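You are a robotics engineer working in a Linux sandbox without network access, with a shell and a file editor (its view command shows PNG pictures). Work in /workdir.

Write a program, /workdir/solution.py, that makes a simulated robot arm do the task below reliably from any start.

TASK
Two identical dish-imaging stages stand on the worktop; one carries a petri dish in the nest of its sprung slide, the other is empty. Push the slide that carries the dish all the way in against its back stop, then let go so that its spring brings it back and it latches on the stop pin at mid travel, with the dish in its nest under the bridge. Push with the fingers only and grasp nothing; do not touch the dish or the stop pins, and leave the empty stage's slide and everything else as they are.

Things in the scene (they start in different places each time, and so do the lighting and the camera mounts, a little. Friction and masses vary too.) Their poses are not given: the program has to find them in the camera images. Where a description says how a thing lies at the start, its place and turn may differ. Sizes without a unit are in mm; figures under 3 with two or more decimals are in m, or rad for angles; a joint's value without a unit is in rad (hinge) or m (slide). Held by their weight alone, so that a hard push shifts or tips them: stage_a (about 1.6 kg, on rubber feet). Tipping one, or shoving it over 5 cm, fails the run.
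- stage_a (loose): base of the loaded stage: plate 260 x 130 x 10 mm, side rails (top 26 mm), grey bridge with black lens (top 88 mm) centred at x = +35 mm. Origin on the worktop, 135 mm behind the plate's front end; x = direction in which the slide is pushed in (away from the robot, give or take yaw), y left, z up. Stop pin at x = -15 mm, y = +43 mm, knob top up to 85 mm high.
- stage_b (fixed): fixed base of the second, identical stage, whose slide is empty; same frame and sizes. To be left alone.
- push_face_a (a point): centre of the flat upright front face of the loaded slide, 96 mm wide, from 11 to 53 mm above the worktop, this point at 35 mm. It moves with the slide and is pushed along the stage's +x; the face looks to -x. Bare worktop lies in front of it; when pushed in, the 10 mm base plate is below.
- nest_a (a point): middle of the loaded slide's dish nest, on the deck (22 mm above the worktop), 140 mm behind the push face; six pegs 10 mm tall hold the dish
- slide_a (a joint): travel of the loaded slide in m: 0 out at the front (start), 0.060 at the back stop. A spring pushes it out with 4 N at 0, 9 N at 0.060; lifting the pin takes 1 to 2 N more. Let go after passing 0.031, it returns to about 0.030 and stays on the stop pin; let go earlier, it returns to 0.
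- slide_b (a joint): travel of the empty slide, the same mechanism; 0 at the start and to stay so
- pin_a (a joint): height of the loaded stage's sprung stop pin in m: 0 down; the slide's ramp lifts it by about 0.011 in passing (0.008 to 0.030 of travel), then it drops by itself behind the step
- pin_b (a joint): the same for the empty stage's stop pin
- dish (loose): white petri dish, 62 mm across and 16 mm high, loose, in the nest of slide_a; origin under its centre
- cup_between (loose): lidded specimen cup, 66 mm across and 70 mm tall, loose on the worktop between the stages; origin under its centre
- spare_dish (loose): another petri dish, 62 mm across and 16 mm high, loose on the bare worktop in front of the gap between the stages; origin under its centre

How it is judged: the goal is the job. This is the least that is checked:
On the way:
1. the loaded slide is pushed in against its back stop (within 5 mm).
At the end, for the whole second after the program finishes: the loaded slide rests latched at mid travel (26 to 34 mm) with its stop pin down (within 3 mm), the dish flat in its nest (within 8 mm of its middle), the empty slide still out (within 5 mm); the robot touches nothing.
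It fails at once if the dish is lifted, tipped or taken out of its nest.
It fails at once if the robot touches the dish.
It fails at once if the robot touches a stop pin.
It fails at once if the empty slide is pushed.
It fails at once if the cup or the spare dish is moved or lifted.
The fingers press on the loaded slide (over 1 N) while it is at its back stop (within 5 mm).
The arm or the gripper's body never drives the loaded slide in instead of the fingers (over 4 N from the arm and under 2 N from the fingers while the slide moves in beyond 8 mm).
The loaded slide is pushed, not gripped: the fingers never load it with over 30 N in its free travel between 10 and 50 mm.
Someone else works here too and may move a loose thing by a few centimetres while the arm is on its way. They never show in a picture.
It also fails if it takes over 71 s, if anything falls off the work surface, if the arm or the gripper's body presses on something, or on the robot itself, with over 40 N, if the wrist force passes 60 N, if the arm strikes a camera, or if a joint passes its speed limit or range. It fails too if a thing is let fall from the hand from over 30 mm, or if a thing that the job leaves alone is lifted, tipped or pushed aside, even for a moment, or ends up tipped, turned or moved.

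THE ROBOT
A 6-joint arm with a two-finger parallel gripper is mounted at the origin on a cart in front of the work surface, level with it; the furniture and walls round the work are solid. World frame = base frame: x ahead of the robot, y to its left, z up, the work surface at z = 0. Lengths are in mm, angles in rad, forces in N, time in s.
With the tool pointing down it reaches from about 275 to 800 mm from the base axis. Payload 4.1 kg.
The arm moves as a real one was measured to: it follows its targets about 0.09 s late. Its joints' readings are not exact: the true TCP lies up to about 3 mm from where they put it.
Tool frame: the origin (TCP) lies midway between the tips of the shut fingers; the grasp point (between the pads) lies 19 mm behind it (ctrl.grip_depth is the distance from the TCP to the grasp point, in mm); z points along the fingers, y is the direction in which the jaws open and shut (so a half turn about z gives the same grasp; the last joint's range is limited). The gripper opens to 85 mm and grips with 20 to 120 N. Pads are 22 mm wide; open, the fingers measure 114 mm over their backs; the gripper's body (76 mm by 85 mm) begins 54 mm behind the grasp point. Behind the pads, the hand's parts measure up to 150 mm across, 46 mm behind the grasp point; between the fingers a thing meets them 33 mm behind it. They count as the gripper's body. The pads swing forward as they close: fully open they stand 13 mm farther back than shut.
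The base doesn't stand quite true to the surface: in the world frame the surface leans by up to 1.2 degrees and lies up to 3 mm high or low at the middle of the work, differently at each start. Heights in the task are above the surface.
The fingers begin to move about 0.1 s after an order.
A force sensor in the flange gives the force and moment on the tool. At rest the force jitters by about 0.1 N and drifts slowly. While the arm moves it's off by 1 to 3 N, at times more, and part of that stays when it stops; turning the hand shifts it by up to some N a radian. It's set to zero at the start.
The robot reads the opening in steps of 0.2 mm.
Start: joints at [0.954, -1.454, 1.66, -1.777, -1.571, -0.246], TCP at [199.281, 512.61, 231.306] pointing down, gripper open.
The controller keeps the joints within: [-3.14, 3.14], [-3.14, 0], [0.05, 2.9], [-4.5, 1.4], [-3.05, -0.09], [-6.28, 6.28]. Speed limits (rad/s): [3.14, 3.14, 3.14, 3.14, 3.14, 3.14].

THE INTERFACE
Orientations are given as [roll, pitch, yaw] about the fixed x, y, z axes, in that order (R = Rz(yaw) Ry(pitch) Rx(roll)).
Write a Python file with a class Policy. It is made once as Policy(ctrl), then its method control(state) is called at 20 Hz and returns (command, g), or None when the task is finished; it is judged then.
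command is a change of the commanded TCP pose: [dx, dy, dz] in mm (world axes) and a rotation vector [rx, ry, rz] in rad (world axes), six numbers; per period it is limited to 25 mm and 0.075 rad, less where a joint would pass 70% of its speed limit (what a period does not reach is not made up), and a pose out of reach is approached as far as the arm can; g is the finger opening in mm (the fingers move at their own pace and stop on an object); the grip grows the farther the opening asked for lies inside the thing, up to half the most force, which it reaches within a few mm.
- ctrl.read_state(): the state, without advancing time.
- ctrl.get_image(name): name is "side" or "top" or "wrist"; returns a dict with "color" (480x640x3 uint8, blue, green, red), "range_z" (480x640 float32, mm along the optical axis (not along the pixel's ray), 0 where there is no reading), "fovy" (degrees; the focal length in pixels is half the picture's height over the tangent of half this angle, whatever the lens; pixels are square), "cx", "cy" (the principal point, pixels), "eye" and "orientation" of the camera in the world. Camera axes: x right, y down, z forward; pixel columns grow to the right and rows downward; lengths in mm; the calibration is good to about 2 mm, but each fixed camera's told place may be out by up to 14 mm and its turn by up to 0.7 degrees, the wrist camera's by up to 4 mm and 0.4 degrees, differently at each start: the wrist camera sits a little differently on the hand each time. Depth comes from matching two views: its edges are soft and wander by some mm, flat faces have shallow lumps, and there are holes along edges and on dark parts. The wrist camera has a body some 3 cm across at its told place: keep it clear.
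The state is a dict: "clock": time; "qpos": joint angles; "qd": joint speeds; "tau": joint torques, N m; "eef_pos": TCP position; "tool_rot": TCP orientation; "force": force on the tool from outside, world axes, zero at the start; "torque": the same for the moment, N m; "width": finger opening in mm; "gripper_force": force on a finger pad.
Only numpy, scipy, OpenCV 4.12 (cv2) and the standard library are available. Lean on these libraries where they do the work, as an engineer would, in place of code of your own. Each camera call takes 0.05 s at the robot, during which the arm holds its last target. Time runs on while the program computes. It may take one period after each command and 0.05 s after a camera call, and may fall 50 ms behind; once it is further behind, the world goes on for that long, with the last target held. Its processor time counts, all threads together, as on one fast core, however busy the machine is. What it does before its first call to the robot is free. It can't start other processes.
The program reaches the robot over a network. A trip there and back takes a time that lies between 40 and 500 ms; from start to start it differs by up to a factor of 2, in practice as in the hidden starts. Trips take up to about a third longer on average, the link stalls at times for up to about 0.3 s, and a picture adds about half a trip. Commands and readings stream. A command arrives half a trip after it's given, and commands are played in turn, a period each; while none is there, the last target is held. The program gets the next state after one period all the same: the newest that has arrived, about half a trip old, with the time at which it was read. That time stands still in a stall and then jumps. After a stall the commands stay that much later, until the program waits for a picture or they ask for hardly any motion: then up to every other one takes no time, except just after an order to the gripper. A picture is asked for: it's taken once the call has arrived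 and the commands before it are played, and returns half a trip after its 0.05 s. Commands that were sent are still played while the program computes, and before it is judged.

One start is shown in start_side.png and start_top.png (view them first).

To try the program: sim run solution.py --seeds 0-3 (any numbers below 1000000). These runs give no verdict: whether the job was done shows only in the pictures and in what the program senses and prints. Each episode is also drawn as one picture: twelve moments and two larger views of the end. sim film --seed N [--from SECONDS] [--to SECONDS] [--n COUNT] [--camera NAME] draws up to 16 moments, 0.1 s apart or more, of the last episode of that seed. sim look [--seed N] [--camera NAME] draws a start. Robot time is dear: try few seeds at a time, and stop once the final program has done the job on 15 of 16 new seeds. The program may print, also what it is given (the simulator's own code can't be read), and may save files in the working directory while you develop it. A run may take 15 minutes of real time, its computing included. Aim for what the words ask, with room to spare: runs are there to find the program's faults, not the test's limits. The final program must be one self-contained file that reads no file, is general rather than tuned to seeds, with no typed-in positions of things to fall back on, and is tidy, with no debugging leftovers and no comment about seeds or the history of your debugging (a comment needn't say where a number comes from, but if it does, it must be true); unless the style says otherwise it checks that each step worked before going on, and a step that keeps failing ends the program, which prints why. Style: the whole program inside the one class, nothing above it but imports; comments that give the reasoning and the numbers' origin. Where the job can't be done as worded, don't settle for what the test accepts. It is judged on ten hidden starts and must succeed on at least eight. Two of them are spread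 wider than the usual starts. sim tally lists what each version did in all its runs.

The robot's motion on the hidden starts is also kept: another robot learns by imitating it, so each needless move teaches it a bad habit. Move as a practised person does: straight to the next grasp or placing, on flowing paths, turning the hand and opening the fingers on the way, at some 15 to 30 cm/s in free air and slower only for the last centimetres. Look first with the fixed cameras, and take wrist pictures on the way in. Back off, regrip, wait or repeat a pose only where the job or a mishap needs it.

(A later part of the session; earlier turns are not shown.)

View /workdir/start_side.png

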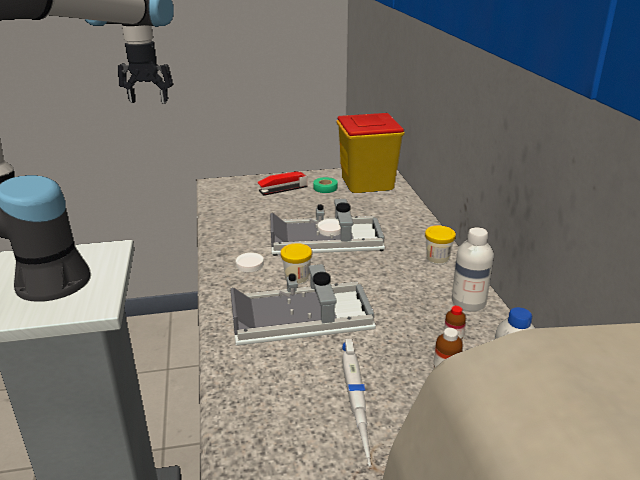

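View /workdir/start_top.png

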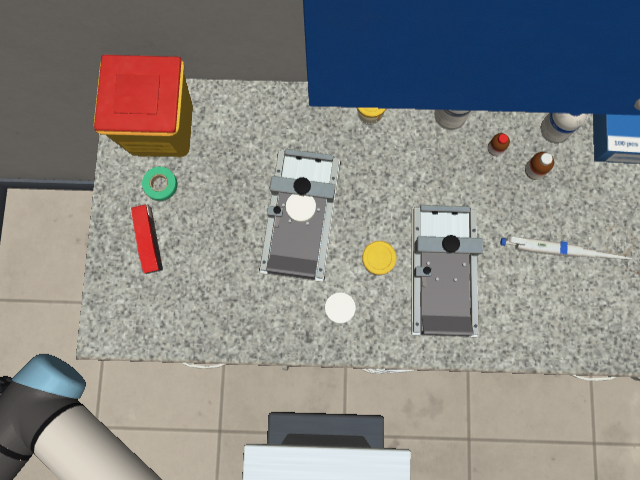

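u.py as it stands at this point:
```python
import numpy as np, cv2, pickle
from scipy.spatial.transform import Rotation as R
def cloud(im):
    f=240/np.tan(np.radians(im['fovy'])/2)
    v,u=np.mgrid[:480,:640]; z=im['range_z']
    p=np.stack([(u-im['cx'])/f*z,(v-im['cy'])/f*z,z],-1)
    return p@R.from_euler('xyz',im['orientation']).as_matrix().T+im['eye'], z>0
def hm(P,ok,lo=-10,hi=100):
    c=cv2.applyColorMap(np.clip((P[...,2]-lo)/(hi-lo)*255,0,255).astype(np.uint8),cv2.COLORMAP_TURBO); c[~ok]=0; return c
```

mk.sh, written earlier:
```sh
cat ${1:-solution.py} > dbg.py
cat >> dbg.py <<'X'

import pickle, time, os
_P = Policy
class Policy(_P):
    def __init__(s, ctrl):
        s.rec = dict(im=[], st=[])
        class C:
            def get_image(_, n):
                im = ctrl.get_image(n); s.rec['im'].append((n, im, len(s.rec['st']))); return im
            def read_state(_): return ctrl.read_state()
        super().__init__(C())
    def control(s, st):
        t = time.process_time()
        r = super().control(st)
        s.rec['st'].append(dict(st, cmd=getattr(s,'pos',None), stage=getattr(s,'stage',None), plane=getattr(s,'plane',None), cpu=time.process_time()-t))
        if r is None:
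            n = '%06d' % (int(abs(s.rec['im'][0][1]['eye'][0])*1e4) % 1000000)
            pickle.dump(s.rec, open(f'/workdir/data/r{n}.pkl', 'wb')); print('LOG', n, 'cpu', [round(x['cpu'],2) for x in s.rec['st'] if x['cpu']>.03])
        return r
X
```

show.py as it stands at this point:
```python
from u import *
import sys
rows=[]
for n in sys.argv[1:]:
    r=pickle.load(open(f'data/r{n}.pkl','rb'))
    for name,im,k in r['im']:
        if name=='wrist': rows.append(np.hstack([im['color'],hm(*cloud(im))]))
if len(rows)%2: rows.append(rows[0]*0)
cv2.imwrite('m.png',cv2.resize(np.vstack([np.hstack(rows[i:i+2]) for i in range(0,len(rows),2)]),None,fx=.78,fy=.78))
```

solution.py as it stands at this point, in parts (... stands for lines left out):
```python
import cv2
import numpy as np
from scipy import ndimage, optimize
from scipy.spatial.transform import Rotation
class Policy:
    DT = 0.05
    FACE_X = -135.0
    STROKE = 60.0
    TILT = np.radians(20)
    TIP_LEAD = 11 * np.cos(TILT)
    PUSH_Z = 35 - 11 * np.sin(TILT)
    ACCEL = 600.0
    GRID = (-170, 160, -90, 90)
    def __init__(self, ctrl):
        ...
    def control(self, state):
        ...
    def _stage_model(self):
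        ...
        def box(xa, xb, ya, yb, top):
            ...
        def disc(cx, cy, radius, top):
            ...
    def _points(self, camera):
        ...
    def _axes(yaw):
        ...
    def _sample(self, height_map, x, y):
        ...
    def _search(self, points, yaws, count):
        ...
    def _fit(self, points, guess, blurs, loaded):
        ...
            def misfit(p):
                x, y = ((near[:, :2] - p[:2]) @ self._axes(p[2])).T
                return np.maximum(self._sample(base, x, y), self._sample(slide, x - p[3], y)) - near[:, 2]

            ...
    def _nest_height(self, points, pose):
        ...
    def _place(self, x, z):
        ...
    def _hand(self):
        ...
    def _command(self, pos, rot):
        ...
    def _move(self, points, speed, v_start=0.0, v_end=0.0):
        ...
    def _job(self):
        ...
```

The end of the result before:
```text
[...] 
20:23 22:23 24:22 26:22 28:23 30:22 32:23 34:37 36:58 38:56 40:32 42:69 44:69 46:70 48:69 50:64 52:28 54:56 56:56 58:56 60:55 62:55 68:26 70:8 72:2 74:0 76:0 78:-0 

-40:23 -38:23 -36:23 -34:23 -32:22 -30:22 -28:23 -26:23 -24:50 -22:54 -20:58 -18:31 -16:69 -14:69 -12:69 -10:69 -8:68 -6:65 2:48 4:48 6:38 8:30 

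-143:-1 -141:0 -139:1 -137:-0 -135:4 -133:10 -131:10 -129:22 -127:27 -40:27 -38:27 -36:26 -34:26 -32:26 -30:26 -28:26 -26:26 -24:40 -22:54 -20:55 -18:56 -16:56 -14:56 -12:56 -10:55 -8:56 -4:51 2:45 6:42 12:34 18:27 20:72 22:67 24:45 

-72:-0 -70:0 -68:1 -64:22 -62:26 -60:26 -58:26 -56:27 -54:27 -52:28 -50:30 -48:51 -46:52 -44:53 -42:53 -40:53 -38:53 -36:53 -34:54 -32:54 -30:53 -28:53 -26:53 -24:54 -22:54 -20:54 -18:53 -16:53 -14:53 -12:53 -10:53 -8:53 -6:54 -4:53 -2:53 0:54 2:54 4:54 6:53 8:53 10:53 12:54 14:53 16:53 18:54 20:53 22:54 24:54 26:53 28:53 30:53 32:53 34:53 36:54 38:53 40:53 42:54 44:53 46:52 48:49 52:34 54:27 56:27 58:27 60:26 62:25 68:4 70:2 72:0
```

```bash
cd /workdir; cat > solution.py <<'E'
import cv2
import numpy as np
from scipy import interpolate, ndimage, optimize
from scipy.spatial.transform import Rotation


class Policy:
    """Push the loaded stage's slide to its back stop and let it latch.

    The top camera finds both stages and tells which one holds the dish. A wrist
    picture on the way in fixes that stage's pose. The shut fingertips then push the
    slide until they feel the back stop, follow it out on to the pin and rise, and a
    last wrist picture checks the result.

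    Units are mm, N, s and rad. Stage coordinates are those of the task: x along the
    push, heights above the worktop. A stage pose is [x, y, yaw, slide travel].
    """

    PERIOD = 0.05
    TRIES = 3

    # From the task: the face at rest (140 ahead of the nest, which is under the
    # bridge at x = 35 when latched), the two travels and the spring's end forces.
    FACE_X = -135.0
    LATCH = 30.0
    STROKE = 60.0
    SPRING = (4.0, 9.0)
    # The dish's top is at 22 + 16, the bare deck at 22: halfway tells them apart.
    DISH_SEEN = 30.0

    # The hand leans back, so that only the tips meet the face and the gripper's body
    # stays away from the pin. Their front edge is half a 22 mm pad from the TCP.
    LEAN = np.radians(20)
    TIP = np.array([11 * np.cos(LEAN), 11 * np.sin(LEAN)])

    # On a slippery worktop the stage's feet give way at about 9 N, no more than the
    # spring needs. So the tips wipe down the face as they push: their friction
    # presses the stage on to its feet, which then held 14 N on that same worktop.
    # The whole wipe, 43 to 28 high, is well inside the face (11 to 53).
    TOUCH_Z = 43.0
    WIPE_SLOPE = 0.2
    WIPE_OUT = 3.0

    # Wrist pictures are taken from here: clear of the 88 mm lenses, and far enough
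    # ahead of the face to come down safely if the stage is nudged meanwhile.
    HOVER_BACK = 40.0
    HOVER_Z = 125.0

    ACCEL = 600.0
    TRAVEL_SPEED = 280.0
    NEAR_SPEED = 170.0
    PUSH_SPEED = 30.0
    RELEASE_SPEED = 60.0
    TURN_RATE = 1.2  # under the controller's 0.075 rad a period

    # The height maps of the stage have 1 mm cells; this is the corner of cell (0, 0).
    MAP_CORNER = (-170, -90)

    def __init__(self, ctrl):
        self.ctrl = ctrl
        self.maps = self._stage_maps()
        self.state = None
        self.pos = self.rot = None  # commanded TCP pose
        self.stage = None           # pose of the loaded stage
        self.plane = None           # worktop: z = plane . [x, y, 1]
        self.steps = self._job()

    def control(self, state):
        self.state = state
        return next(self.steps, None)

    # ------------------------------------------------------------------ the job

    def _job(self):
        self.pos = np.array(self.state["eef_pos"], float)
        self.rot = Rotation.from_euler("xyz", self.state["tool_rot"])
        if not any(self._survey() for _ in range(self.TRIES)):
            print("Stopped: the top camera does not show exactly one stage with a dish.")
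            return
        yield from self._move([self._hover(self._face())], self.TRAVEL_SPEED)

        pushes, stop_felt, origin = 0, False, None
        while True:
            points = self._look()
            if points is None:
                print("Stopped: the wrist camera cannot find the loaded stage.")
                return
            if origin is None:
                origin = self.stage[:2].copy()
            shift = np.linalg.norm(self.stage[:2] - origin)
            if stop_felt and abs(self.stage[3] - self.LATCH) < 4:
                fault = self._final_fault(points)
                print(f"Stopped: {fault}." if fault else
                      f"Done: slide latched at {self.stage[3]:.1f} mm, stage shifted {shift:.1f} mm.")
                return
            if pushes == self.TRIES:
                print(f"Stopped: after {pushes} pushes the slide is at {self.stage[3]:.0f} mm "
                      f"and the back stop was {'' if stop_felt else 'not '}felt.")
                return
            pushes += 1
            fault, rest = yield from self._push()
            stop_felt = fault is None
            if fault:
                print(f"Push {pushes} given up: {fault}.")
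            yield from self._release(rest)

    def _push(self):
        """Come down and push to the back stop.

        Returns (what went wrong or None, the x at which the face should come to rest).
        """
        face = self._face()
        start = self.LATCH if self.stage[3] > self.LATCH / 2 else 0.0  # its two rest places
        zero = np.array(self.state["force"])  # turning the hand has shifted the sensor

        def on_line(x):
            return self._place(x, self.TOUCH_Z - self.WIPE_SLOPE * (x - face))

        # Slow from 7 mm ahead of the face: camera and arm may be out by 4 and 3 mm.
        x = face - 7
        for command in self._move([on_line(face - self.HOVER_BACK), on_line(face - self.HOVER_BACK), on_line(x)],
                                  self.NEAR_SPEED, v_end=self.PUSH_SPEED):
            yield command
            if np.linalg.norm(self.state["force"] - zero) > 12:
                return "the hand met something on the way down", self._tip_x(self.pos) - 15

        free, touch, stop = x - 15, None, np.inf
        deadline = self.state["clock"] + 12
        while True:
            at = self._tip_x(self.state["eef_pos"])
            # The two pads share the push; unlike the wrist sensor they read zero when free.
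            load = 2 * self.state["gripper_force"]
            if touch is None:
                if load < self.SPRING[0] / 2:
                    free = at
                    if at > face + 12:
                        return "the face is not where it was seen", face
                else:
                    # Readings come too late to halt on, and the stop is hard (about
                    # 15 N/mm), so its place is worked out from the first touch, which
                    # lies between the last two readings. Aim just into it.
                    touch = min((free + at) / 2, free + 1)
                    stop = touch + self.STROKE - start + 0.7
                    if at < face - 12:
                        return "the face is not where it was seen", touch
            else:
                travel = start + at - touch
                if travel > self.STROKE - 3 and load > self.SPRING[1] + 1.5:
                    return None, at - (self.STROKE - self.LATCH)
                if travel > self.STROKE + 12:
                    return "no back stop was felt", touch
            if np.linalg.norm(self.state["force"] - zero) > 35:
                return "the slide is blocked", min(free, face)
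            if self.state["clock"] > deadline:
                return "the arm does not advance", min(free, face)
            # Past the expected stop, feel on with the target never far ahead of the
            # latest reading, which bounds the force however slow the link is.
            left = max(stop, at + 1.2) - x
            x += np.clip(left * 0.5 + min(left, 0.1), 0, min(max(left, 0), self.PUSH_SPEED * self.PERIOD))
            yield self._command(on_line(x), self.rot)

    def _release(self, rest):
        """Let the slide follow the tips out to x = rest, so the dish is not jolted, then rise."""
        x, speed = self._tip_x(self.pos), 0.0
        if x > rest:
            # Still wiping down a little: rising here would lift the stage off its feet.
            height = self.pos[2] - self._place(x, 0)[2]
            speed = self.RELEASE_SPEED
            yield from self._move([self._place(rest - 4, height - self.WIPE_OUT)], speed, v_end=speed)
        hover = self._hover(rest)
        yield from self._move([np.append(hover[:2], self.pos[2]), hover], self.NEAR_SPEED, v_start=speed)

    def _final_fault(self, points):
        """What is wrong with the latched stage in these points, if anything."""
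        if not self._nest_height(points, self.stage) > self.DISH_SEEN:
            return "the dish is not seen in its nest"
        x, y = self._local(points, self.stage)
        knob = points[np.hypot(x + 15, y - 43) < 6, 2]
        # The knob's top measures 69 when down, and the ramp lifts it by 11.
        if len(knob) and np.percentile(knob, 80) > 75:
            return "the stop pin has not dropped"
        return None

    # ------------------------------------------------------------------- motion

    def _face(self):
        return self.FACE_X + self.stage[3]

    def _place(self, x, height):
        """TCP position that puts the tips' front edge at this x and height on the stage's axis."""
        xy = self.stage[:2] + self._axes(self.stage[2])[:, 0] * (x - self.TIP[0])
        return np.append(xy, self.plane @ [*xy, 1] + height - self.TIP[1])

    def _tip_x(self, tcp):
        return self._local(np.asarray(tcp), self.stage)[0] + self.TIP[0]

    def _hover(self, face):
        return self._place(face - self.HOVER_BACK, self.HOVER_Z)

    def _command(self, pos, rot):
        """Step the commanded pose; the fingers are shut throughout."""
        step = np.concatenate([pos - self.pos, (rot * self.rot.inv()).as_rotvec()])
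        self.pos, self.rot = pos, rot
        return step, 0.0

    def _move(self, points, speed, v_start=0.0, v_end=0.0):
        """Follow a Bezier curve from here, turning the hand into line with the stage on the way."""
        curve = interpolate.BPoly(np.array([self.pos, *points])[:, None], [0, 1])(np.linspace(0, 1, 400))
        arc = np.append(0, np.cumsum(np.linalg.norm(np.diff(curve, axis=0), axis=1)))
        first = self.rot
        turn = (Rotation.from_euler("xyz", [np.pi, -self.LEAN, self.stage[2]]) * first.inv()).as_rotvec()
        speed = min(speed, self.TURN_RATE * arc[-1] / max(np.linalg.norm(turn), 1e-6))
        v = np.sqrt(np.minimum(v_start ** 2 + 2 * self.ACCEL * arc, v_end ** 2 + 2 * self.ACCEL * (arc[-1] - arc)))
        v = np.minimum(v, speed)
        time = np.append(0, np.cumsum(2 * np.diff(arc) / (v[1:] + v[:-1])))
        ticks = np.linspace(0, time[-1], int(np.ceil(time[-1] / self.PERIOD)) + 1)[1:]
        for s in np.interp(ticks, time, arc):
            pos = np.array([np.interp(s, arc, c) for c in curve.T])
            yield self._command(pos, Rotation.from_rotvec(turn * s / arc[-1]) * first)

    # ------------------------------------------------------------------- vision

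    def _survey(self):
        """Find both stages with the top camera and keep the one with a dish."""
        points, self.plane = self._points("top")
        fits = [self._fit(points, guess, (5, 2.5), "empty")
                for guess in self._search(points, np.radians(np.arange(-60, 61, 6)), 2)]
        loaded = [pose for pose, match in fits
                  if match > 0.5 and self._nest_height(points, pose) > self.DISH_SEEN]
        if len(loaded) == 1:
            self.stage = loaded[0]
        return len(loaded) == 1

    def _look(self):
        """Update the stage's pose and travel from the wrist camera; returns its points, or None."""
        for _ in range(self.TRIES):
            points, plane = self._points("wrist")
            # Wide enough for a stage that was moved, too narrow to take in the other one.
            x, y = self._local(points, self.stage)
            points = points[(abs(x) < 220) & (abs(y) < 140)]
            guess = self._search(points, self.stage[2] + np.radians(np.arange(-24, 25, 6)), 1)[0]
            # The search locks on to the base or, if that is in, on to the slide.
            back = np.append(self._axes(guess[2])[:, 0] * -self.LATCH, [0, self.LATCH])
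            fits = [self._fit(points, g, (4,), "loaded") for g in (guess, guess + back, guess + [0, 0, 0, self.LATCH])]
            pose, match = self._fit(points, max(fits, key=lambda fit: fit[1])[0], (1.5,), "loaded", free=4)
            if match > 0.6:
                self.stage, self.plane = pose, plane
                return points
        return None

    def _points(self, camera):
        """Take a picture; returns its points as [x, y, height above the worktop], and the worktop's plane."""
        image = self.ctrl.get_image(camera)
        rows, cols = image["range_z"].shape
        step = 2 if camera == "wrist" else 1
        v, u = np.mgrid[:rows:step, :cols:step]
        z = image["range_z"][::step, ::step]
        # Leave out the fingers (up to 165 from the wrist camera) and their soft edges.
        fingers = cv2.dilate(((z > 0) & (z < 170)).astype(np.uint8), np.ones((13, 13), np.uint8))
        keep = (z > 0) & (fingers == 0)
        u, v, z = u[keep], v[keep], z[keep]
        focal = rows / 2 / np.tan(np.radians(image["fovy"]) / 2)
        points = np.column_stack([(u - image["cx"]) * z / focal, (v - image["cy"]) * z / focal, z])
        points = Rotation.from_euler("xyz", image["orientation"]).apply(points) + image["eye"]
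        # Keep what is ahead of the cart, about within reach and about as low as a stage.
        points = points[(abs(points[:, 2] - 40) < 80) & (points[:, 0] > 250)
                        & (np.hypot(points[:, 0], points[:, 1]) < 1000)]

        # The worktop is the commonest height; fit its plane in narrowing bands.
        sample = points[::7]
        design = np.column_stack([sample[:, :2], np.ones(len(sample))])
        counts, edges = np.histogram(sample[:, 2], np.arange(-24, 21, 2))
        plane = np.array([0, 0, edges[counts.argmax()] + 1])
        for band in (8, 6, 5, 4, 3):
            near = abs(design @ plane - sample[:, 2]) < band
            plane = np.linalg.lstsq(design[near], sample[near, 2], rcond=None)[0]
        points[:, 2] -= points[:, :2] @ plane[:2] + plane[2]
        return points, plane

    def _search(self, points, yaws, count):
        """The best few rough stage poses, by sliding turned templates over a height image."""
        cell, half = 5.0, 32
        corner = points[:, :2].min(axis=0) - cell * half
        index = np.rint((points[:, :2] - corner) / cell).astype(int)
        shape = tuple(index.max(axis=0) + half + 1)
        flat = np.ravel_multi_index(index.T, shape)
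        hits = np.bincount(flat, minlength=np.prod(shape))
        height = (np.bincount(flat, points[:, 2], hits.size) / np.maximum(hits, 1)).reshape(shape).astype(np.float32)
        model = np.maximum(self.maps["base", 2.5], self.maps["empty", 2.5])
        offsets = np.moveaxis(np.mgrid[-half:half + 1, -half:half + 1], 0, -1) * cell
        scores = []
        for yaw in yaws:
            template = self._sample(model, *np.moveaxis(offsets @ self._axes(yaw), -1, 0)).astype(np.float32)
            outline = (template > 0.5).astype(np.float32)
            # How much less the squared error is than over bare worktop; unseen cells add nothing.
            scores.append(2 * cv2.matchTemplate(height, template, cv2.TM_CCORR)
                          - cv2.matchTemplate(height ** 2, outline, cv2.TM_CCORR))
        best, turn = np.max(scores, axis=0), np.argmax(scores, axis=0)
        peaks = np.argwhere(best == ndimage.maximum_filter(best, 41))  # one to a stage
        peaks = peaks[np.argsort(-best[tuple(peaks.T)])[:count]]
        return [np.array([*(corner + (p + half) * cell), yaws[turn[tuple(p)]], 0.0]) for p in peaks]

    def _fit(self, points, pose, blurs, slide, free=3):
        """Refine the first `free` numbers of a pose; returns it and the share of points that agree."""
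        for blur in blurs:
            x, y = self._local(points, pose)
            near = points[(abs(x + 5) < 145) & (abs(y) < 76)]
            if len(near) < 500:
                return pose, 0.0
            near = near[::1 + len(near) // 5000]
            fixed = pose[free:]

            def misfit(values):
                p = np.append(values, fixed)
                x, y = self._local(near, p)
                return np.maximum(self._sample(self.maps["base", blur], x, y),
                                  self._sample(self.maps[slide, blur], x - p[3], y)) - near[:, 2]

            fit = optimize.least_squares(misfit, pose[:free], loss="soft_l1", f_scale=4,
                                         x_scale=[1, 1, 0.01, 1][:free], ftol=1e-3, max_nfev=12)
            pose = np.append(fit.x, fixed)
        return pose, np.mean(abs(fit.fun) < 6)

    def _nest_height(self, points, pose):
        """Height in the part of the nest that lies ahead of the bridge."""
        x, y = self._local(points, pose)
        inside = (np.hypot(x - 5 - pose[3], y) < 27) & (x < 17)
        return np.median(points[inside, 2]) if inside.sum() > 20 else np.nan

    def _stage_maps(self):
        """Height maps of the base and the slide, blurred by several amounts as depth edges are.

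        Sizes that the task does not give were measured in depth pictures.
        """
        x, y = np.mgrid[self.MAP_CORNER[0]:161, self.MAP_CORNER[1]:91].astype(float)

        def box(x0, x1, y0, y1, top):
            inside = np.minimum(np.minimum(x - x0, x1 - x), np.minimum(y - y0, y1 - y))
            return np.clip(inside + 0.5, 0, 1) * top

        def disc(cx, cy, radius, top):
            return (np.hypot(x - cx, y - cy) < radius) * top

        base = np.max([box(-135, 125, -65, 65, 10),                                # plate
                       box(-131, 125, 50, 64, 26), box(-131, 125, -64, -50, 26),  # rails
                       box(114, 125, -50, 50, 28),                                # end wall
                       box(20, 51, -63, 63, 75), disc(35, 0, 17, 88),             # bridge, lens
                       box(-24, -6, 34, 65, 56), disc(-15, 43, 7, 69)], axis=0)   # bracket, knob
        # The push block slopes down behind its face to the deck.
        empty = box(self.FACE_X, 62, -49, 49, np.interp(x, [-127, -95], [53, 22]))
        parts = {"base": base, "empty": empty, "loaded": np.maximum(empty, disc(5, 0, 31, 38))}
        return {(name, blur): ndimage.gaussian_filter(part, blur)
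                for name, part in parts.items() for blur in (5, 4, 2.5, 1.5)}

    def _sample(self, height_map, x, y):
        return ndimage.map_coordinates(height_map, [x - self.MAP_CORNER[0], y - self.MAP_CORNER[1]], order=1)

    def _local(self, points, pose):
        return ((points[..., :2] - pose[:2]) @ self._axes(pose[2])).T

    @staticmethod
    def _axes(yaw):
        return np.array([[np.cos(yaw), -np.sin(yaw)], [np.sin(yaw), np.cos(yaw)]])
E
cat > off.py <<'E'
from u import *
import solution, glob, time
np.set_printoptions(precision=3,suppress=True)
P=solution.Policy
class Q(P):
    def _fit(s,*a,**k):
        r=P._fit(s,*a,**k); s.log.append(round(float(r[1]),2)); return r
for f in sorted(glob.glob('data/r*.pkl')):
    r=pickle.load(open(f,'rb'))
    class C:
        def get_image(s,_): return im
    p=Q(C())
    for n,im,k in r['im']:
        p.log=[];t=time.process_time()
        if n=='top': print(f,p._survey(),p.stage,p.log)
        else:
            pts=p._look(); x,y=p._local(pts,p.stage);kn=pts[np.hypot(x+15,y-43)<6,2]; print('    ',p.stage,p.log,p._final_fault(pts),round(p._nest_height(pts,p.stage),1),len(kn) and round(np.percentile(kn,80),1))
E
python3 off.py
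```

```text
data/r068314.pkl True [ 619.585 -137.139    0.468    0.   ] [0.78, 0.73]
     [ 626.507 -150.613    0.482   -0.883] [0.84, 0.61, 0.63, 0.89] None 38.8 69.5
     [ 629.153 -150.025    0.475   29.173] [0.69, 0.67, 0.73, 0.78] None 38.9 69.9
data/r953083.pkl True [638.73  199.607  -0.224   0.   ] [0.72, 0.79]
     [634.012 202.954  -0.183  -6.507] [0.8, 0.63, 0.53, 0.86] None 38.7 70.1
     [626.541 203.423  -0.194  30.233] [0.61, 0.52, 0.72, 0.78] None 38.8 69.4
```

```bash
cd /workdir; python3 - <<'E'
s=open('solution.py').read()
a=s.index("        step = 2 if camera"); b=s.index("        points = np.column_stack([(u - image")
s=s[:a]+'''        focal = rows / 2 / np.tan(np.radians(image["fovy"]) / 2)
        z = image["range_z"]
        keep = z > 0
        if camera == "wrist":
            # Leave out the fingers (under 170 from the camera), and steep patches:
            # they are walls, or depth smeared across an edge. Every other pixel is plenty.
            z = cv2.medianBlur(z, 3)
            steep = cv2.morphologyEx(z, cv2.MORPH_GRADIENT, np.ones((3, 3), np.uint8)) > 6 * z / focal
            keep = (z > 170) & ~steep
            keep[1::2] = keep[:, 1::2] = False
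        v, u = np.nonzero(keep)
        z = z[keep]
'''+s[b:]
s=s.replace('''rows, cols = image["range_z"].shape''','''rows = len(image["range_z"])''')
open('solution.py','w').write(s)
E
python3 off.py; cat > res.py <<'E'
from u import *
import solution,sys
o=[]
for n in sys.argv[1:]:
  r=pickle.load(open(f'data/r{n}.pkl','rb'))
  class C:
      def get_image(s,_): return im
  p=solution.Policy(C())
  for nm,im,k in r['im']:
    if nm=='top': p._survey(); continue
    P=p._look();x,y=p._local(P,p.stage)
    m=np.maximum(p._sample(p.maps['base',1.5],x,y),p._sample(p.maps['loaded',1.5],x-p.stage[3],y))
    for val in (P[:,2]/90,(P[:,2]-m)/40+.5):
        I=np.zeros((700,480,3),np.uint8);c=cv2.applyColorMap((np.clip(val,0,1)*255).astype(np.uint8),cv2.COLORMAP_TURBO)[:,0]
        for a,b,cc in zip(x,y,c): cv2.circle(I,(int(240-b*3),int(200-a*3)),1,cc.tolist(),-1)
        o.append(I)
cv2.imwrite('m.png',np.vstack([np.hstack(o[i:i+4]) for i in range(0,len(o)-3,4)]))
E
python3 res.py 953083 068314
```

View /workdir/m.png

```text
data/r068314.pkl True [ 619.585 -137.139    0.468    0.   ] [0.78, 0.73]
     [ 626.285 -150.356    0.486   -0.981] [0.88, 0.63, 0.67, 0.95] None 38.8 69.7
     [ 629.129 -150.078    0.477   29.205] [0.75, 0.8, 0.79, 0.84] None 38.8 69.7
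data/r953083.pkl True [638.73  199.607  -0.224   0.   ] [0.72, 0.79]
     [634.313 203.655  -0.169  -6.538] [0.84, 0.66, 0.57, 0.91] None 38.8 69.7
     [626.557 203.383  -0.193  30.075] [0.75, 0.69, 0.78, 0.84] None 38.8 69.5
```

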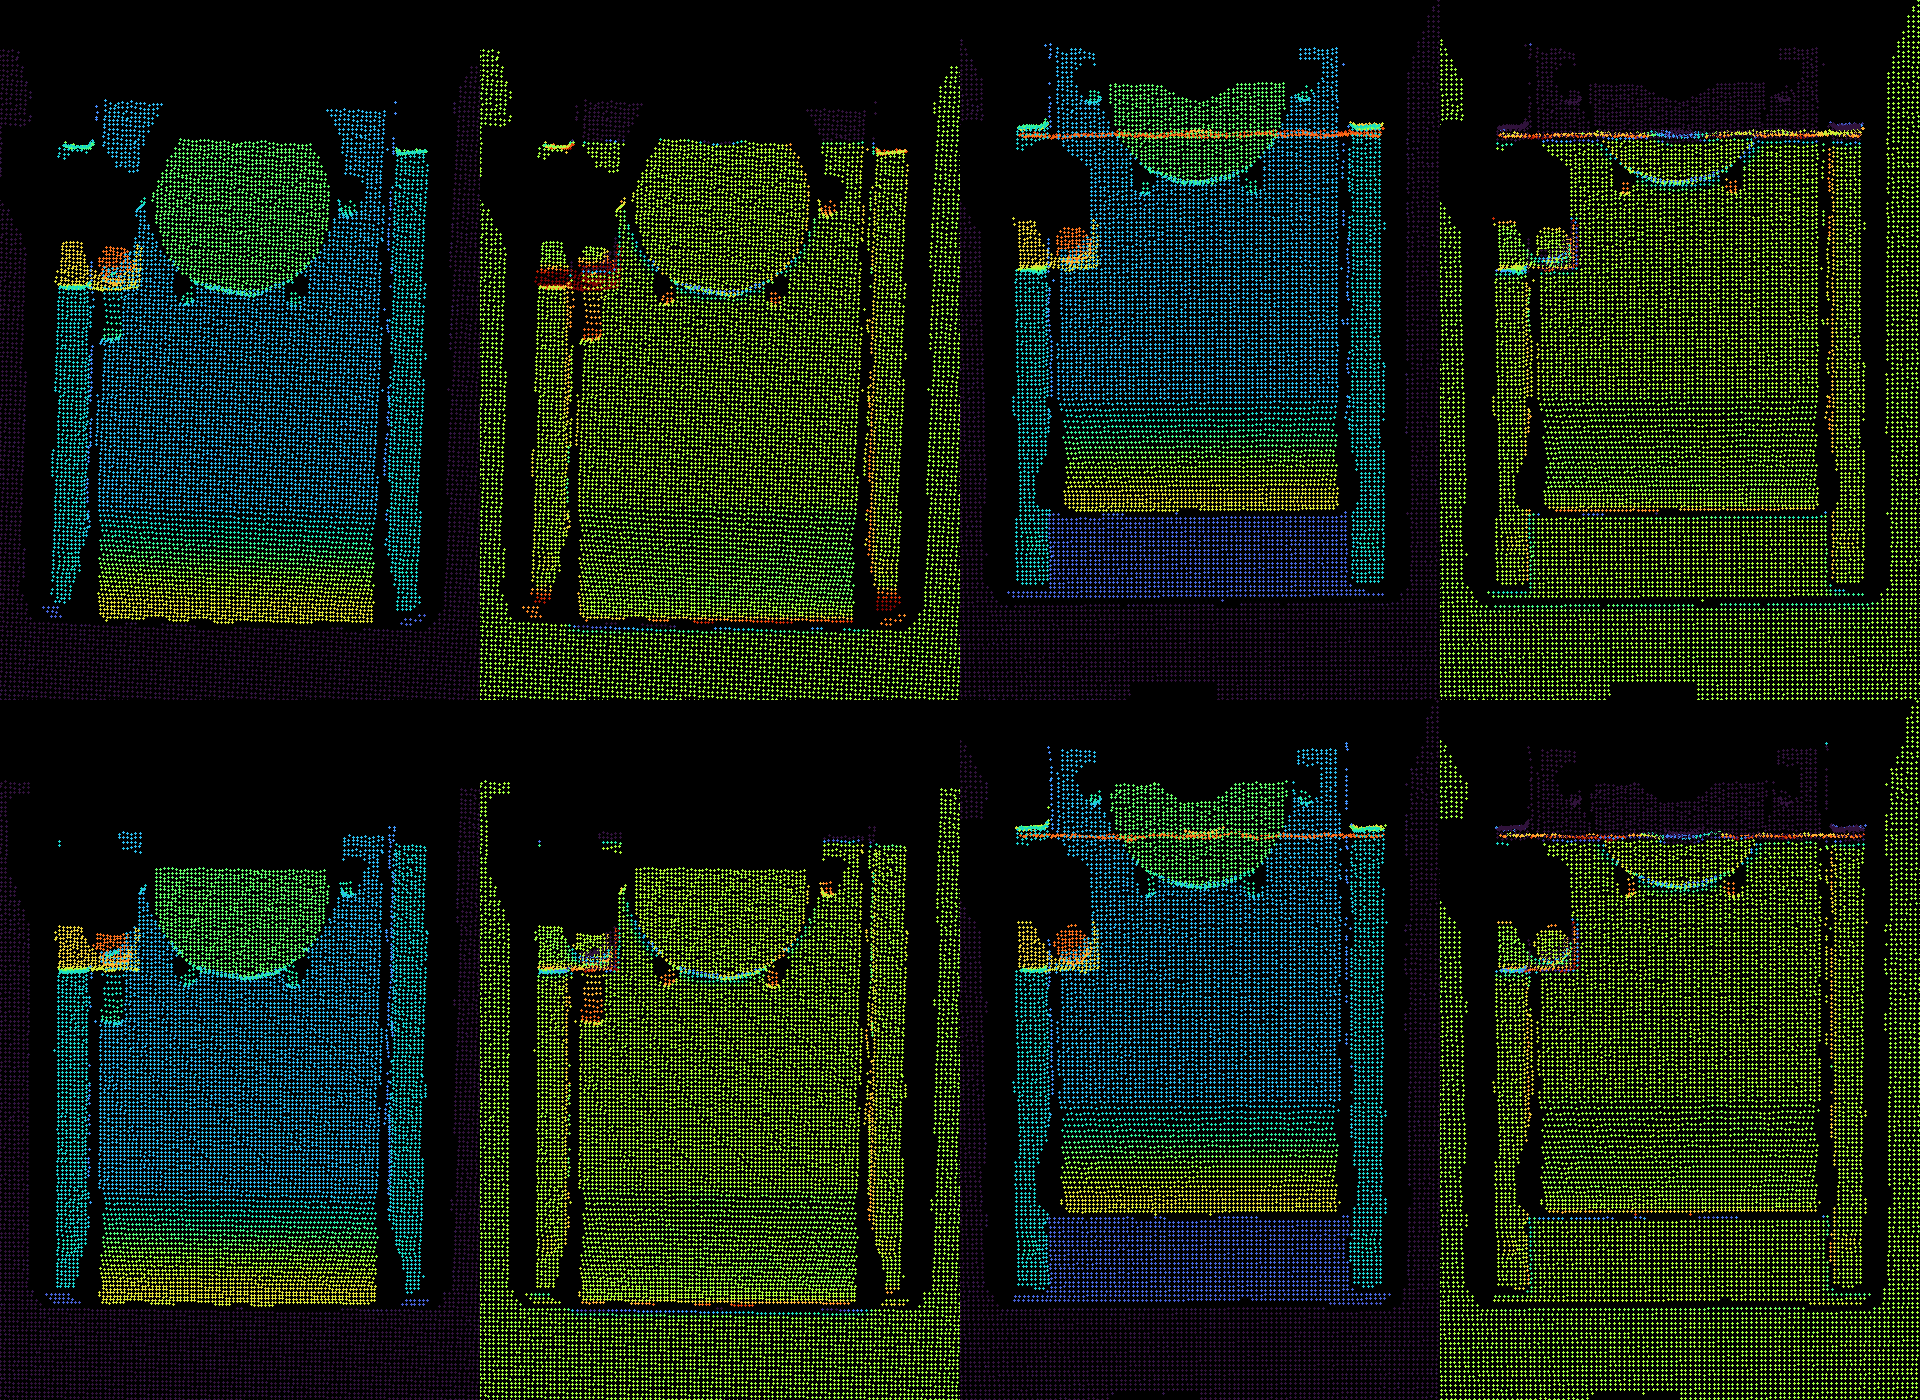

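```bash
cd /workdir; python3 - <<'E'
s=open('solution.py').read()
def rep(a,b):
    global s
    assert s.count(a)==1,a
    s=s.replace(a,b)
rep('''self._fit(points, guess, (5, 2.5), "empty")
                for guess in self._search(points, np.radians(np.arange(-60, 61, 6)), 2)]''','''self._fit("top", points, guess, (4, 2.5))
                for guess in self._search("top", points, np.radians(np.arange(-60, 61, 6)), 2)]''')
a=s.index("            # Wide enough for a stage"); b=s.index("            if match > 0.6")
s=s[:a]+'''            # Wide enough for a stage that was moved, too narrow to take in the other one;
            # the bridge (75 high) is left out as it is from this camera's model.
            x, y = self._local(points, self.stage)
            low = points[(abs(x) < 220) & (abs(y) < 140) & (points[:, 2] < 72)]
            guess = self._search("wrist", low, self.stage[2] + np.radians(np.arange(-24, 25, 6)), 1)[0]
            # The template has the slide out. If it is latched, the match is on the base or on the slide.
            latched = guess + [0, 0, 0, self.LATCH]
            behind = latched - np.append(self._axes(guess[2])[:, 0] * self.LATCH, [0, 0])
            fits = [self._fit("wrist", low, g, (2.5,)) for g in (guess, latched, behind)]
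            pose, match = self._fit("wrist", low, max(fits, key=lambda fit: fit[1])[0], (1.5,), free=4)
'''+s[b:]
rep("match > 0.6","match > 0.7")
rep("def _search(self, points,","def _search(self, camera, points,")
rep('np.maximum(self.maps["base", 2.5], self.maps["empty", 2.5])','np.maximum(*self.maps[camera, 2.5])')
rep("def _fit(self, points, pose, blurs, slide, free=3)","def _fit(self, camera, points, pose, blurs, free=3)")
rep("            fixed = pose[free:]\n","            base, slide = self.maps[camera, blur]\n            fixed = pose[free:]\n")
rep('''np.maximum(self._sample(self.maps["base", blur], x, y),
                                  self._sample(self.maps[slide, blur], x - p[3], y)) - near[:, 2]''','''np.maximum(self._sample(base, x, y), self._sample(slide, x - p[3], y)) - near[:, 2]''')
rep('''                       box(20, 51, -63, 63, 75), disc(35, 0, 17, 88),             # bridge, lens
''','')
a=s.index("        # The push block slopes"); b=s.index("    def _sample")
s=s[:a]+'''        bridge = np.maximum(box(20, 51, -63, 63, 75), disc(35, 0, 17, 88))
        # The push block slopes down behind its face to the deck.
        slide = box(self.FACE_X, 62, -49, 49, np.interp(x, [-127, -95], [53, 22]))
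        # The top camera looks for either stage. The wrist camera looks at the loaded
        # one, and sees under its bridge, which a height map cannot hold.
        parts = {"top": (np.maximum(base, bridge), slide), "wrist": (base, np.maximum(slide, disc(5, 0, 31, 38)))}
        return {(camera, blur): [ndimage.gaussian_filter(part, blur) for part in pair]
                for camera, pair in parts.items() for blur in (4, 2.5, 1.5)}

'''+s[b:]
open('solution.py','w').write(s)
E
python3 off.py; sh mk.sh; sim run dbg.py --seeds 0-5
cat > summ.py <<'E'
from u import *
import sys
I=[]
for n in sys.argv[1:]:
    r=pickle.load(open(f'data/r{n}.pkl','rb'))
    ks=[k for nm,im,k in r['im'] if nm=='wrist'];k=ks[0]
    top=r['st'][0]['stage'];sg=r['st'][k]['stage'];ax=np.array([np.cos(sg[2]),np.sin(sg[2]),0]);o=np.r_[sg[:2],0]
    S=r['st'][k+1:(ks[1] if len(ks)>1 else None)]
    x=np.array([(s['eef_pos']-o)@ax+10.34+135-sg[3] for s in S]);g=np.array([2*s['gripper_force'] for s in S]);t=np.array([s['clock'] for s in S])
    F=np.array([s['force'] for s in S]);F=F-F[0];fx=-F@ax;fz=F[:,2]
    i=np.argmax(g>2);e=r['st'][-1]['stage']
    ramp=(x-x[i]>5)&(x-x[i]<40)&(np.arange(len(x))<x.argmax())
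    print(n,'top-wrist',(sg-top)[:2].round(0),'%.1fdeg'%np.degrees(sg[2]-top[2]),'trav0 %.1f'%sg[3],'touch %.1f..%.1f'%(x[i-1],x[i]),'xmax-touch %.1f'%(x.max()-(x[i]+x[i-1])/2),'ramp %.1f'%g[ramp].max(),'end %.1f'%g[x>x.max()-3].max(),'dwell %.1f'%np.ptp(t[x>x.max()-2]),'dyaw %.1f'%np.degrees(e[2]-sg[2]))
    im=np.full((300,640,3),255,np.uint8)
    for v in range(0,30,5): cv2.line(im,(0,280-v*10),(640,280-v*10),(220,220,220))
    for v in range(0,70,10): cv2.line(im,(80+v*8,0),(80+v*8,300),(220,220,220))
    for y,c in ((fz,(0,180,0)),(fx,(255,0,0)),(g,(0,0,255))): cv2.polylines(im,[np.c_[80+(x-x[i])*8,280-y*10].astype(np.int32)],False,c)
    cv2.putText(im,n,(5,20),0,.6,(0,0,0));I.append(im)
while len(I)%3:I.append(I[0]*0)
cv2.imwrite('m.png',np.vstack([np.hstack(I[i:i+3]) for i in range(0,len(I),3)]))
E
python3 summ.py $(ls -t data | grep ^r | head -6 | tr -dc '0-9\n')
```

View /workdir/m.png

```text
data/r068314.pkl True [ 619.703 -137.159    0.467    0.   ] [0.79, 0.73]
     [ 625.767 -151.102    0.477   -0.141] [0.93, 0.58, 0.79, 0.96] None 38.8 69.7
     [ 629.126 -149.914    0.477   29.27 ] [0.81, 0.89, 0.9, 0.93] None 38.8 69.7
data/r953083.pkl True [638.666 199.542  -0.223   0.   ] [0.71, 0.79]
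     [627.187 203.96   -0.187   0.348] [0.92, 0.61, 0.79, 0.94] None 38.8 69.6
     [627.404 203.876  -0.186  29.25 ] [0.8, 0.89, 0.91, 0.93] None 38.8 69.5
seed 0: ran (11.76 s, 0.1 s of it while the program computed)
  peaks (forces smoothed over 0.04 s; joint_speed as a share of its limit): {'wrist_N': 24.55, 'joint_speed': 0.18}
  printed:
    Done: slide latched at 29.5 mm, stage shifted 4.1 mm.
    LOG 953083 cpu [0.13, 0.07, 0.07]
seed 1: ran (11.88 s, 0.12 s of it while the program computed)
  peaks (forces smoothed over 0.04 s; joint_speed as a share of its limit): {'wrist_N': 19.46, 'joint_speed': 0.31}
  printed:
    Done: slide latched at 28.7 mm, stage shifted 0.7 mm.
    LOG 068314 cpu [0.16, 0.08, 0.07]
seed 2: ran (13.74 s, 0.11 s of it while the program computed)
  peaks (forces smoothed over 0.04 s; joint_speed as a share of its limit): {'wrist_N': 28.73, 'joint_speed': 0.21}
  printed:
    Done: slide latched at 29.9 mm, stage shifted 2.3 mm.
    LOG 731889 cpu [0.15, 0.07, 0.07]
seed 3: ran (12.23 s, 0.1 s of it while the program computed)
  peaks (forces smoothed over 0.04 s; joint_speed as a share of its limit): {'wrist_N': 19.88, 'joint_speed': 0.34}
  printed:
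    Done: slide latched at 29.2 mm, stage shifted 1.4 mm.
    LOG 653214 cpu [0.14, 0.08, 0.06]
seed 4: ran (11.58 s, 0.07 s of it while the program computed)
  peaks (forces smoothed over 0.04 s; joint_speed as a share of its limit): {'wrist_N': 22.91, 'joint_speed': 0.2}
  printed:
    Done: slide latched at 29.6 mm, stage shifted 1.1 mm.
    LOG 038559 cpu [0.1, 0.09, 0.07]
seed 5: ran (11.47 s, 0.09 s of it while the program computed)
  peaks (forces smoothed over 0.04 s; joint_speed as a share of its limit): {'wrist_N': 28.23, 'joint_speed': 0.27}
  printed:
    Done: slide latched at 29.5 mm, stage shifted 0.5 mm.
    LOG 646555 cpu [0.13, 0.08, 0.07]
seed 0 drawn, picture: /workdir/pics/film_15_0.png
seed 1 drawn, picture: /workdir/pics/film_15_1.png
seed 2 drawn, picture: /workdir/pics/film_15_2.png
seed 3 drawn, picture: /workdir/pics/film_15_3.png
seed 4 drawn, picture: /workdir/pics/film_15_4.png
seed 5 drawn, picture: /workdir/pics/film_15_5.png
6 run
038559 top-wrist [10. -2.] 2.1deg trav0 0.2 touch 0.4..1.6 xmax-touch 61.0 ramp 19.0 end 15.4 dwell 0.8 dyaw -0.5
646555 top-wrist [5. 1.] 0.8deg trav0 0.5 touch -1.9..-0.5 xmax-touch 60.5 ramp 9.9 end 21.3 dwell 0.6 dyaw -0.2
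731889 top-wrist [-15.  -1.] 0.5deg trav0 0.5 touch 3.2..4.9 xmax-touch 63.6 ramp 20.6 end 17.1 dwell 2.0 dyaw -0.1
068314 top-wrist [  6. -14.] 0.7deg trav0 -0.2 touch 3.6..5.5 xmax-touch 60.2 ramp 11.1 end 16.1 dwell 0.6 dyaw -0.0
953083 top-wrist [-11.   4.] 1.9deg trav0 0.1 touch 4.6..6.0 xmax-touch 63.8 ramp 18.5 end 18.4 dwell 1.0 dyaw -0.1
653214 top-wrist [-2. 12.] 0.7deg trav0 1.0 touch 0.9..2.4 xmax-touch 61.8 ramp 11.4 end 14.9 dwell 1.1 dyaw 0.2
```

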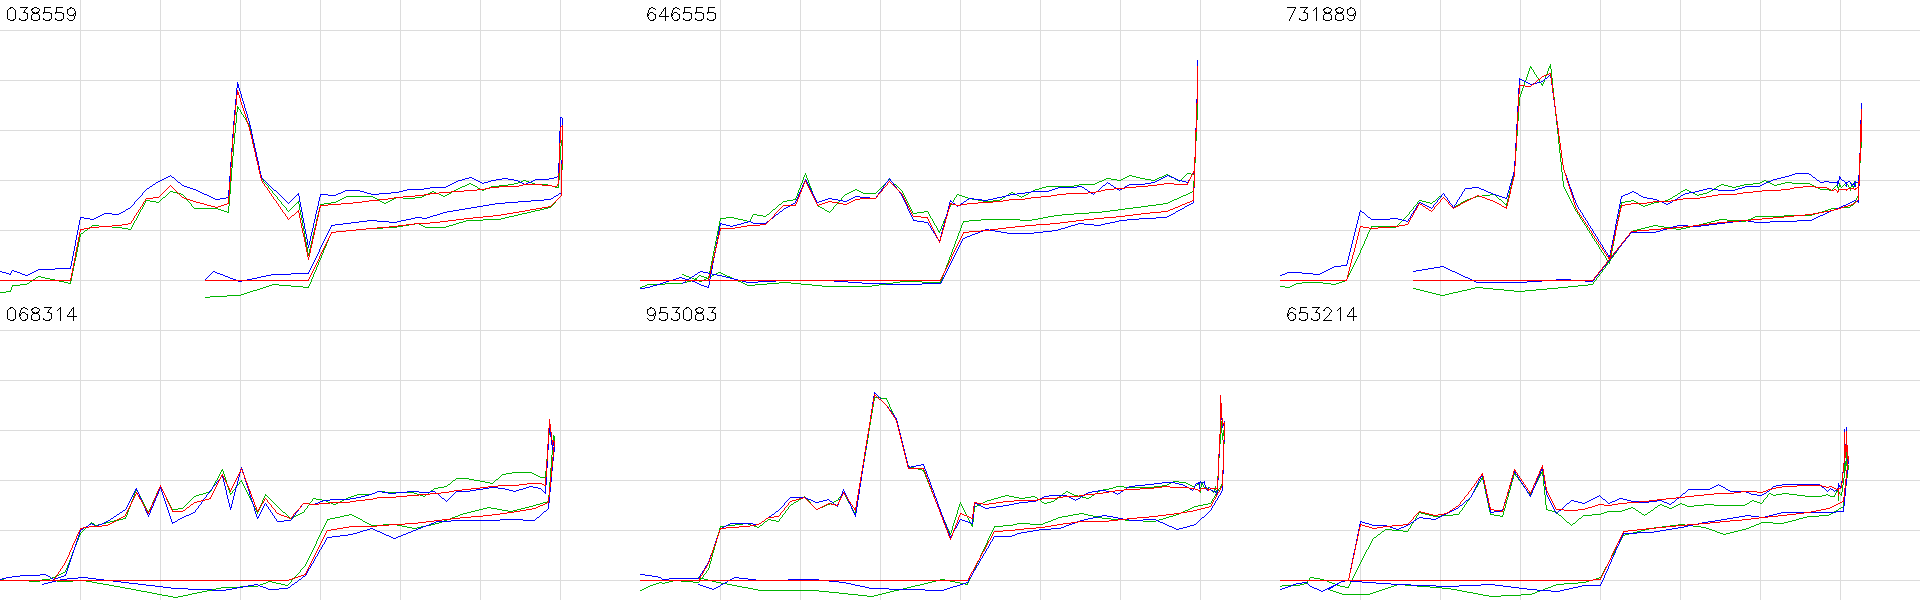

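```bash
cd /workdir; cat > mkexp.py <<'E'
import sys
s=open('solution.py').read()
s+='''
_Q=Policy
class Policy(_Q):
    def _push(self):
        face=self._face()
        yield from self._move([self._place(face-40,43),self._place(face-40,43),self._place(face-8,44)],170)
        face+=3
        for v in %s:
            rec=[]
            def go(g):
                for c in g:
                    yield c
                    rec.append((self._tip_x(self.state['eef_pos']),2*self.state['gripper_force']))
            yield from go(self._move([self._place(face+2,43)],20,v_end=min(v,20)))
            yield from go(self._move([self._place(face+26.5,38.5)],v,v_start=min(v,20)))
            yield from go(self._move([self._place(face-4,37)],50))
            yield from go(self._move([self._place(face-5,44)],30))
            yield from go(self._command(self.pos,self.rot) for _ in range(6))
            r=np.array(rec);i=np.argmax(r[:,1]>2);m=r[:,0].argmax();t=(r[i,0]+r[i-1,0])/2
            print('v',v,'touch %%.1f'%%t,' '.join('%%.0f:%%.0f'%%(a-t,b) for a,b in r[i:m] if a-t>5 and (v>15 or b>8)))
            face=t
            if self.state['clock']>62: break
        self.TRIES=1
        return 'exp',face
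''' % sys.argv[1]
open('e2.py','w').write(s)
E
python3 mkexp.py "[30,10,60,100,20,45]*3"; sim run e2.py --seeds 2
```

```text
seed 2: ran (57.83 s, 0.11 s of it while the program computed)
  peaks (forces smoothed over 0.04 s; joint_speed as a share of its limit): {'wrist_N': 29.38, 'joint_speed': 0.21}
  printed:
    v 30 touch -130.1 6:5 8:7 9:8 9:9 11:7 12:6 12:6 13:7 15:9 16:8 20:10 21:22 22:21 23:21
    v 10 touch -127.1 8:8 9:8 14:9 16:10 17:9 18:10 20:11 20:9 20:11 21:10 22:12 22:9
    v 60 touch -126.9 6:6 8:10 11:9 13:8 16:12 17:9 18:9 21:11 24:8
    v 100 touch -127.2 5:6 13:8 19:8 22:8 24:8
    v 20 touch -127.1 5:5 6:5 7:5 7:6 8:7 9:7 10:8 11:10 13:10 14:8 15:8 16:8 17:11 18:10 19:7 19:9 20:9 21:8 22:8 23:9 24:7 25:6
    v 45 touch -127.1 6:6 8:9 10:7 12:9 14:8 15:7 15:7 15:8 17:8 19:8 25:7
    v 30 touch -127.6 9:9 10:8 11:7 13:9 13:9 14:7 15:8 18:8 19:10 21:15 22:19 23:14 23:9 25:9 26:6
    v 10 touch -127.1 8:8 9:8 11:8 11:9 12:9 12:8 13:9 13:9 13:9 15:10 16:9 20:9 20:13 21:16 21:18 21:21 22:9 23:10 24:8 24:8 24:10 24:8
    v 60 touch -127.1 7:6 8:8 11:10 14:9 22:11 22:11 24:8
    v 100 touch -127.0 7:7 14:10 18:11 21:9 23:9 25:6
    v 20 touch -127.0 6:5 7:5 7:5 8:8 9:7 10:8 11:7 12:6 13:9 14:7 14:6 15:7 15:7 16:7 17:9 17:10 19:7 20:9 21:19 22:8 23:9 23:9 24:8 25:7
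    v 45 touch -127.0 7:6 9:9 11:10 14:9 16:10 17:9 18:8 20:9 22:12 24:8 26:6
    v 30 touch -126.9 6:5 7:6 10:8 11:7 13:10 15:8 16:8 17:7 19:8 20:18 22:14 22:18 22:18 23:14 24:9
    v 10 touch -125.3 8:8 10:8 11:8 13:9 14:10 17:10 18:10 20:10 20:14 20:14 21:13 21:10 21:10 21:10 23:11
    v 60 touch -126.2 6:6 8:8 11:9 15:9 17:11 20:10 22:21 25:9 26:5
    v 100 touch -125.7 6:7 10:11 16:10 20:8 23:8
    v 20 touch -125.7 5:5 6:5 7:5 8:7 8:9 9:8 9:9 10:7 13:8 14:8 15:10 16:8 16:8 16:10 17:8 19:8 20:8 21:9 22:10 23:10 23:10 24:12 25:7
    v 45 touch -125.9 6:6 8:7 10:8 11:8 13:8 15:11 18:7 20:10 22:9 24:9 25:7
    Push 1 given up: exp.
    Stopped: after 1 pushes the slide is at 0 mm and the back stop was not felt.
seed 2 drawn, picture: /workdir/pics/film_16_2.png
1 run
```

```bash
cd /workdir; sed -i 's/face+26.5,38.5/face+29,38/; s/        face+=3/        face+=4; self.ACCEL=1000/' mkexp.py; python3 mkexp.py "[100]*14"; sim run e2.py --seeds 1-2
```

```text
seed 1: ran (38.89 s, 0.12 s of it while the program computed)
  peaks (forces smoothed over 0.04 s; joint_speed as a share of its limit): {'wrist_N': 21.36, 'joint_speed': 0.31}
  printed:
    v 100 touch -131.4 10:10 14:12 17:11 20:10 26:6 27:6
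    v 100 touch -131.8 8:7 12:10 17:10 21:13 24:9 27:5
    v 100 touch -131.9 6:7 10:10 13:9 17:12 22:8 26:8 28:3
    v 100 touch -131.8 6:7 11:11 15:9 18:9 22:9 26:7 27:4
    v 100 touch -131.9 6:6 10:10 14:10 18:12 22:10 25:8 27:7
    v 100 touch -131.1 6:6 8:10 9:10 13:10 21:22 25:12 27:11
    v 100 touch -125.2 8:10 17:8 20:8
    v 100 touch -124.4 8:11 13:8 17:11 21:12 24:9 26:6
    v 100 touch -124.9 6:7 10:10 14:10 18:12 22:10 25:8 28:6
    v 100 touch -124.6 7:7 10:8 14:10 19:9 23:9 25:6 27:6
    v 100 touch -124.7 7:7 11:11 15:11 20:12 24:10 26:6
    v 100 touch -125.1 7:7 13:8 18:9 23:10 25:9 27:5
    v 100 touch -124.9 7:7 10:11 15:9 20:11 21:11 25:9
    v 100 touch -125.0 6:5 8:10 11:10 15:10 21:12 24:10 27:4
    Push 1 given up: exp.
    Stopped: after 1 pushes the slide is at -0 mm and the back stop was not felt.
seed 2: ran (38.42 s, 0.11 s of it while the program computed)
  peaks (forces smoothed over 0.04 s; joint_speed as a share of its limit): {'wrist_N': 30.04, 'joint_speed': 0.21}
  printed:
    v 100 touch -130.1 6:7 13:10 17:10 20:11 22:10 25:7 27:4 27:4
    v 100 touch -130.4 6:6 8:11 13:9 16:10 20:10 24:22 27:18
    v 100 touch -124.8 6:7 9:9 13:9 17:10 19:8 20:9 22:7
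    v 100 touch -123.6 6:7 13:9 18:11 22:10 25:7
    v 100 touch -123.5 6:7 9:10 14:9 18:10 22:23 22:23 23:19 26:9
    v 100 touch -120.1 7:11 7:11 10:9 14:11 19:8 21:7 22:10
    v 100 touch -121.2 7:7 11:9 15:7 18:12 20:12 23:11 26:7 29:2
    v 100 touch -122.9 8:0 12:0 18:0 22:0 25:0 25:0 28:0 30:0
    v 100 touch -124.2 6:0 11:0 15:0 21:0 24:0 26:0 27:0 29:0
    v 100 touch -122.9 6:0 9:0 13:0 18:0 22:0 25:0 26:0
    v 100 touch -123.8 11:0 13:0 16:0 21:0 25:0
    v 100 touch -122.6 8:0 16:0 20:0 25:0 27:0
    v 100 touch -121.0 7:0 13:0 16:0 20:0 24:0 26:0
    v 100 touch -122.8 6:0 12:0 16:0 17:0 20:0 23:0 25:0 28:0 28:0
    Push 1 given up: exp.
    Stopped: after 1 pushes the slide is at 29 mm and the back stop was not felt.
seed 1 drawn, picture: /workdir/pics/film_18_1.png
seed 2 drawn, picture: /workdir/pics/film_18_2.png
2 run
```

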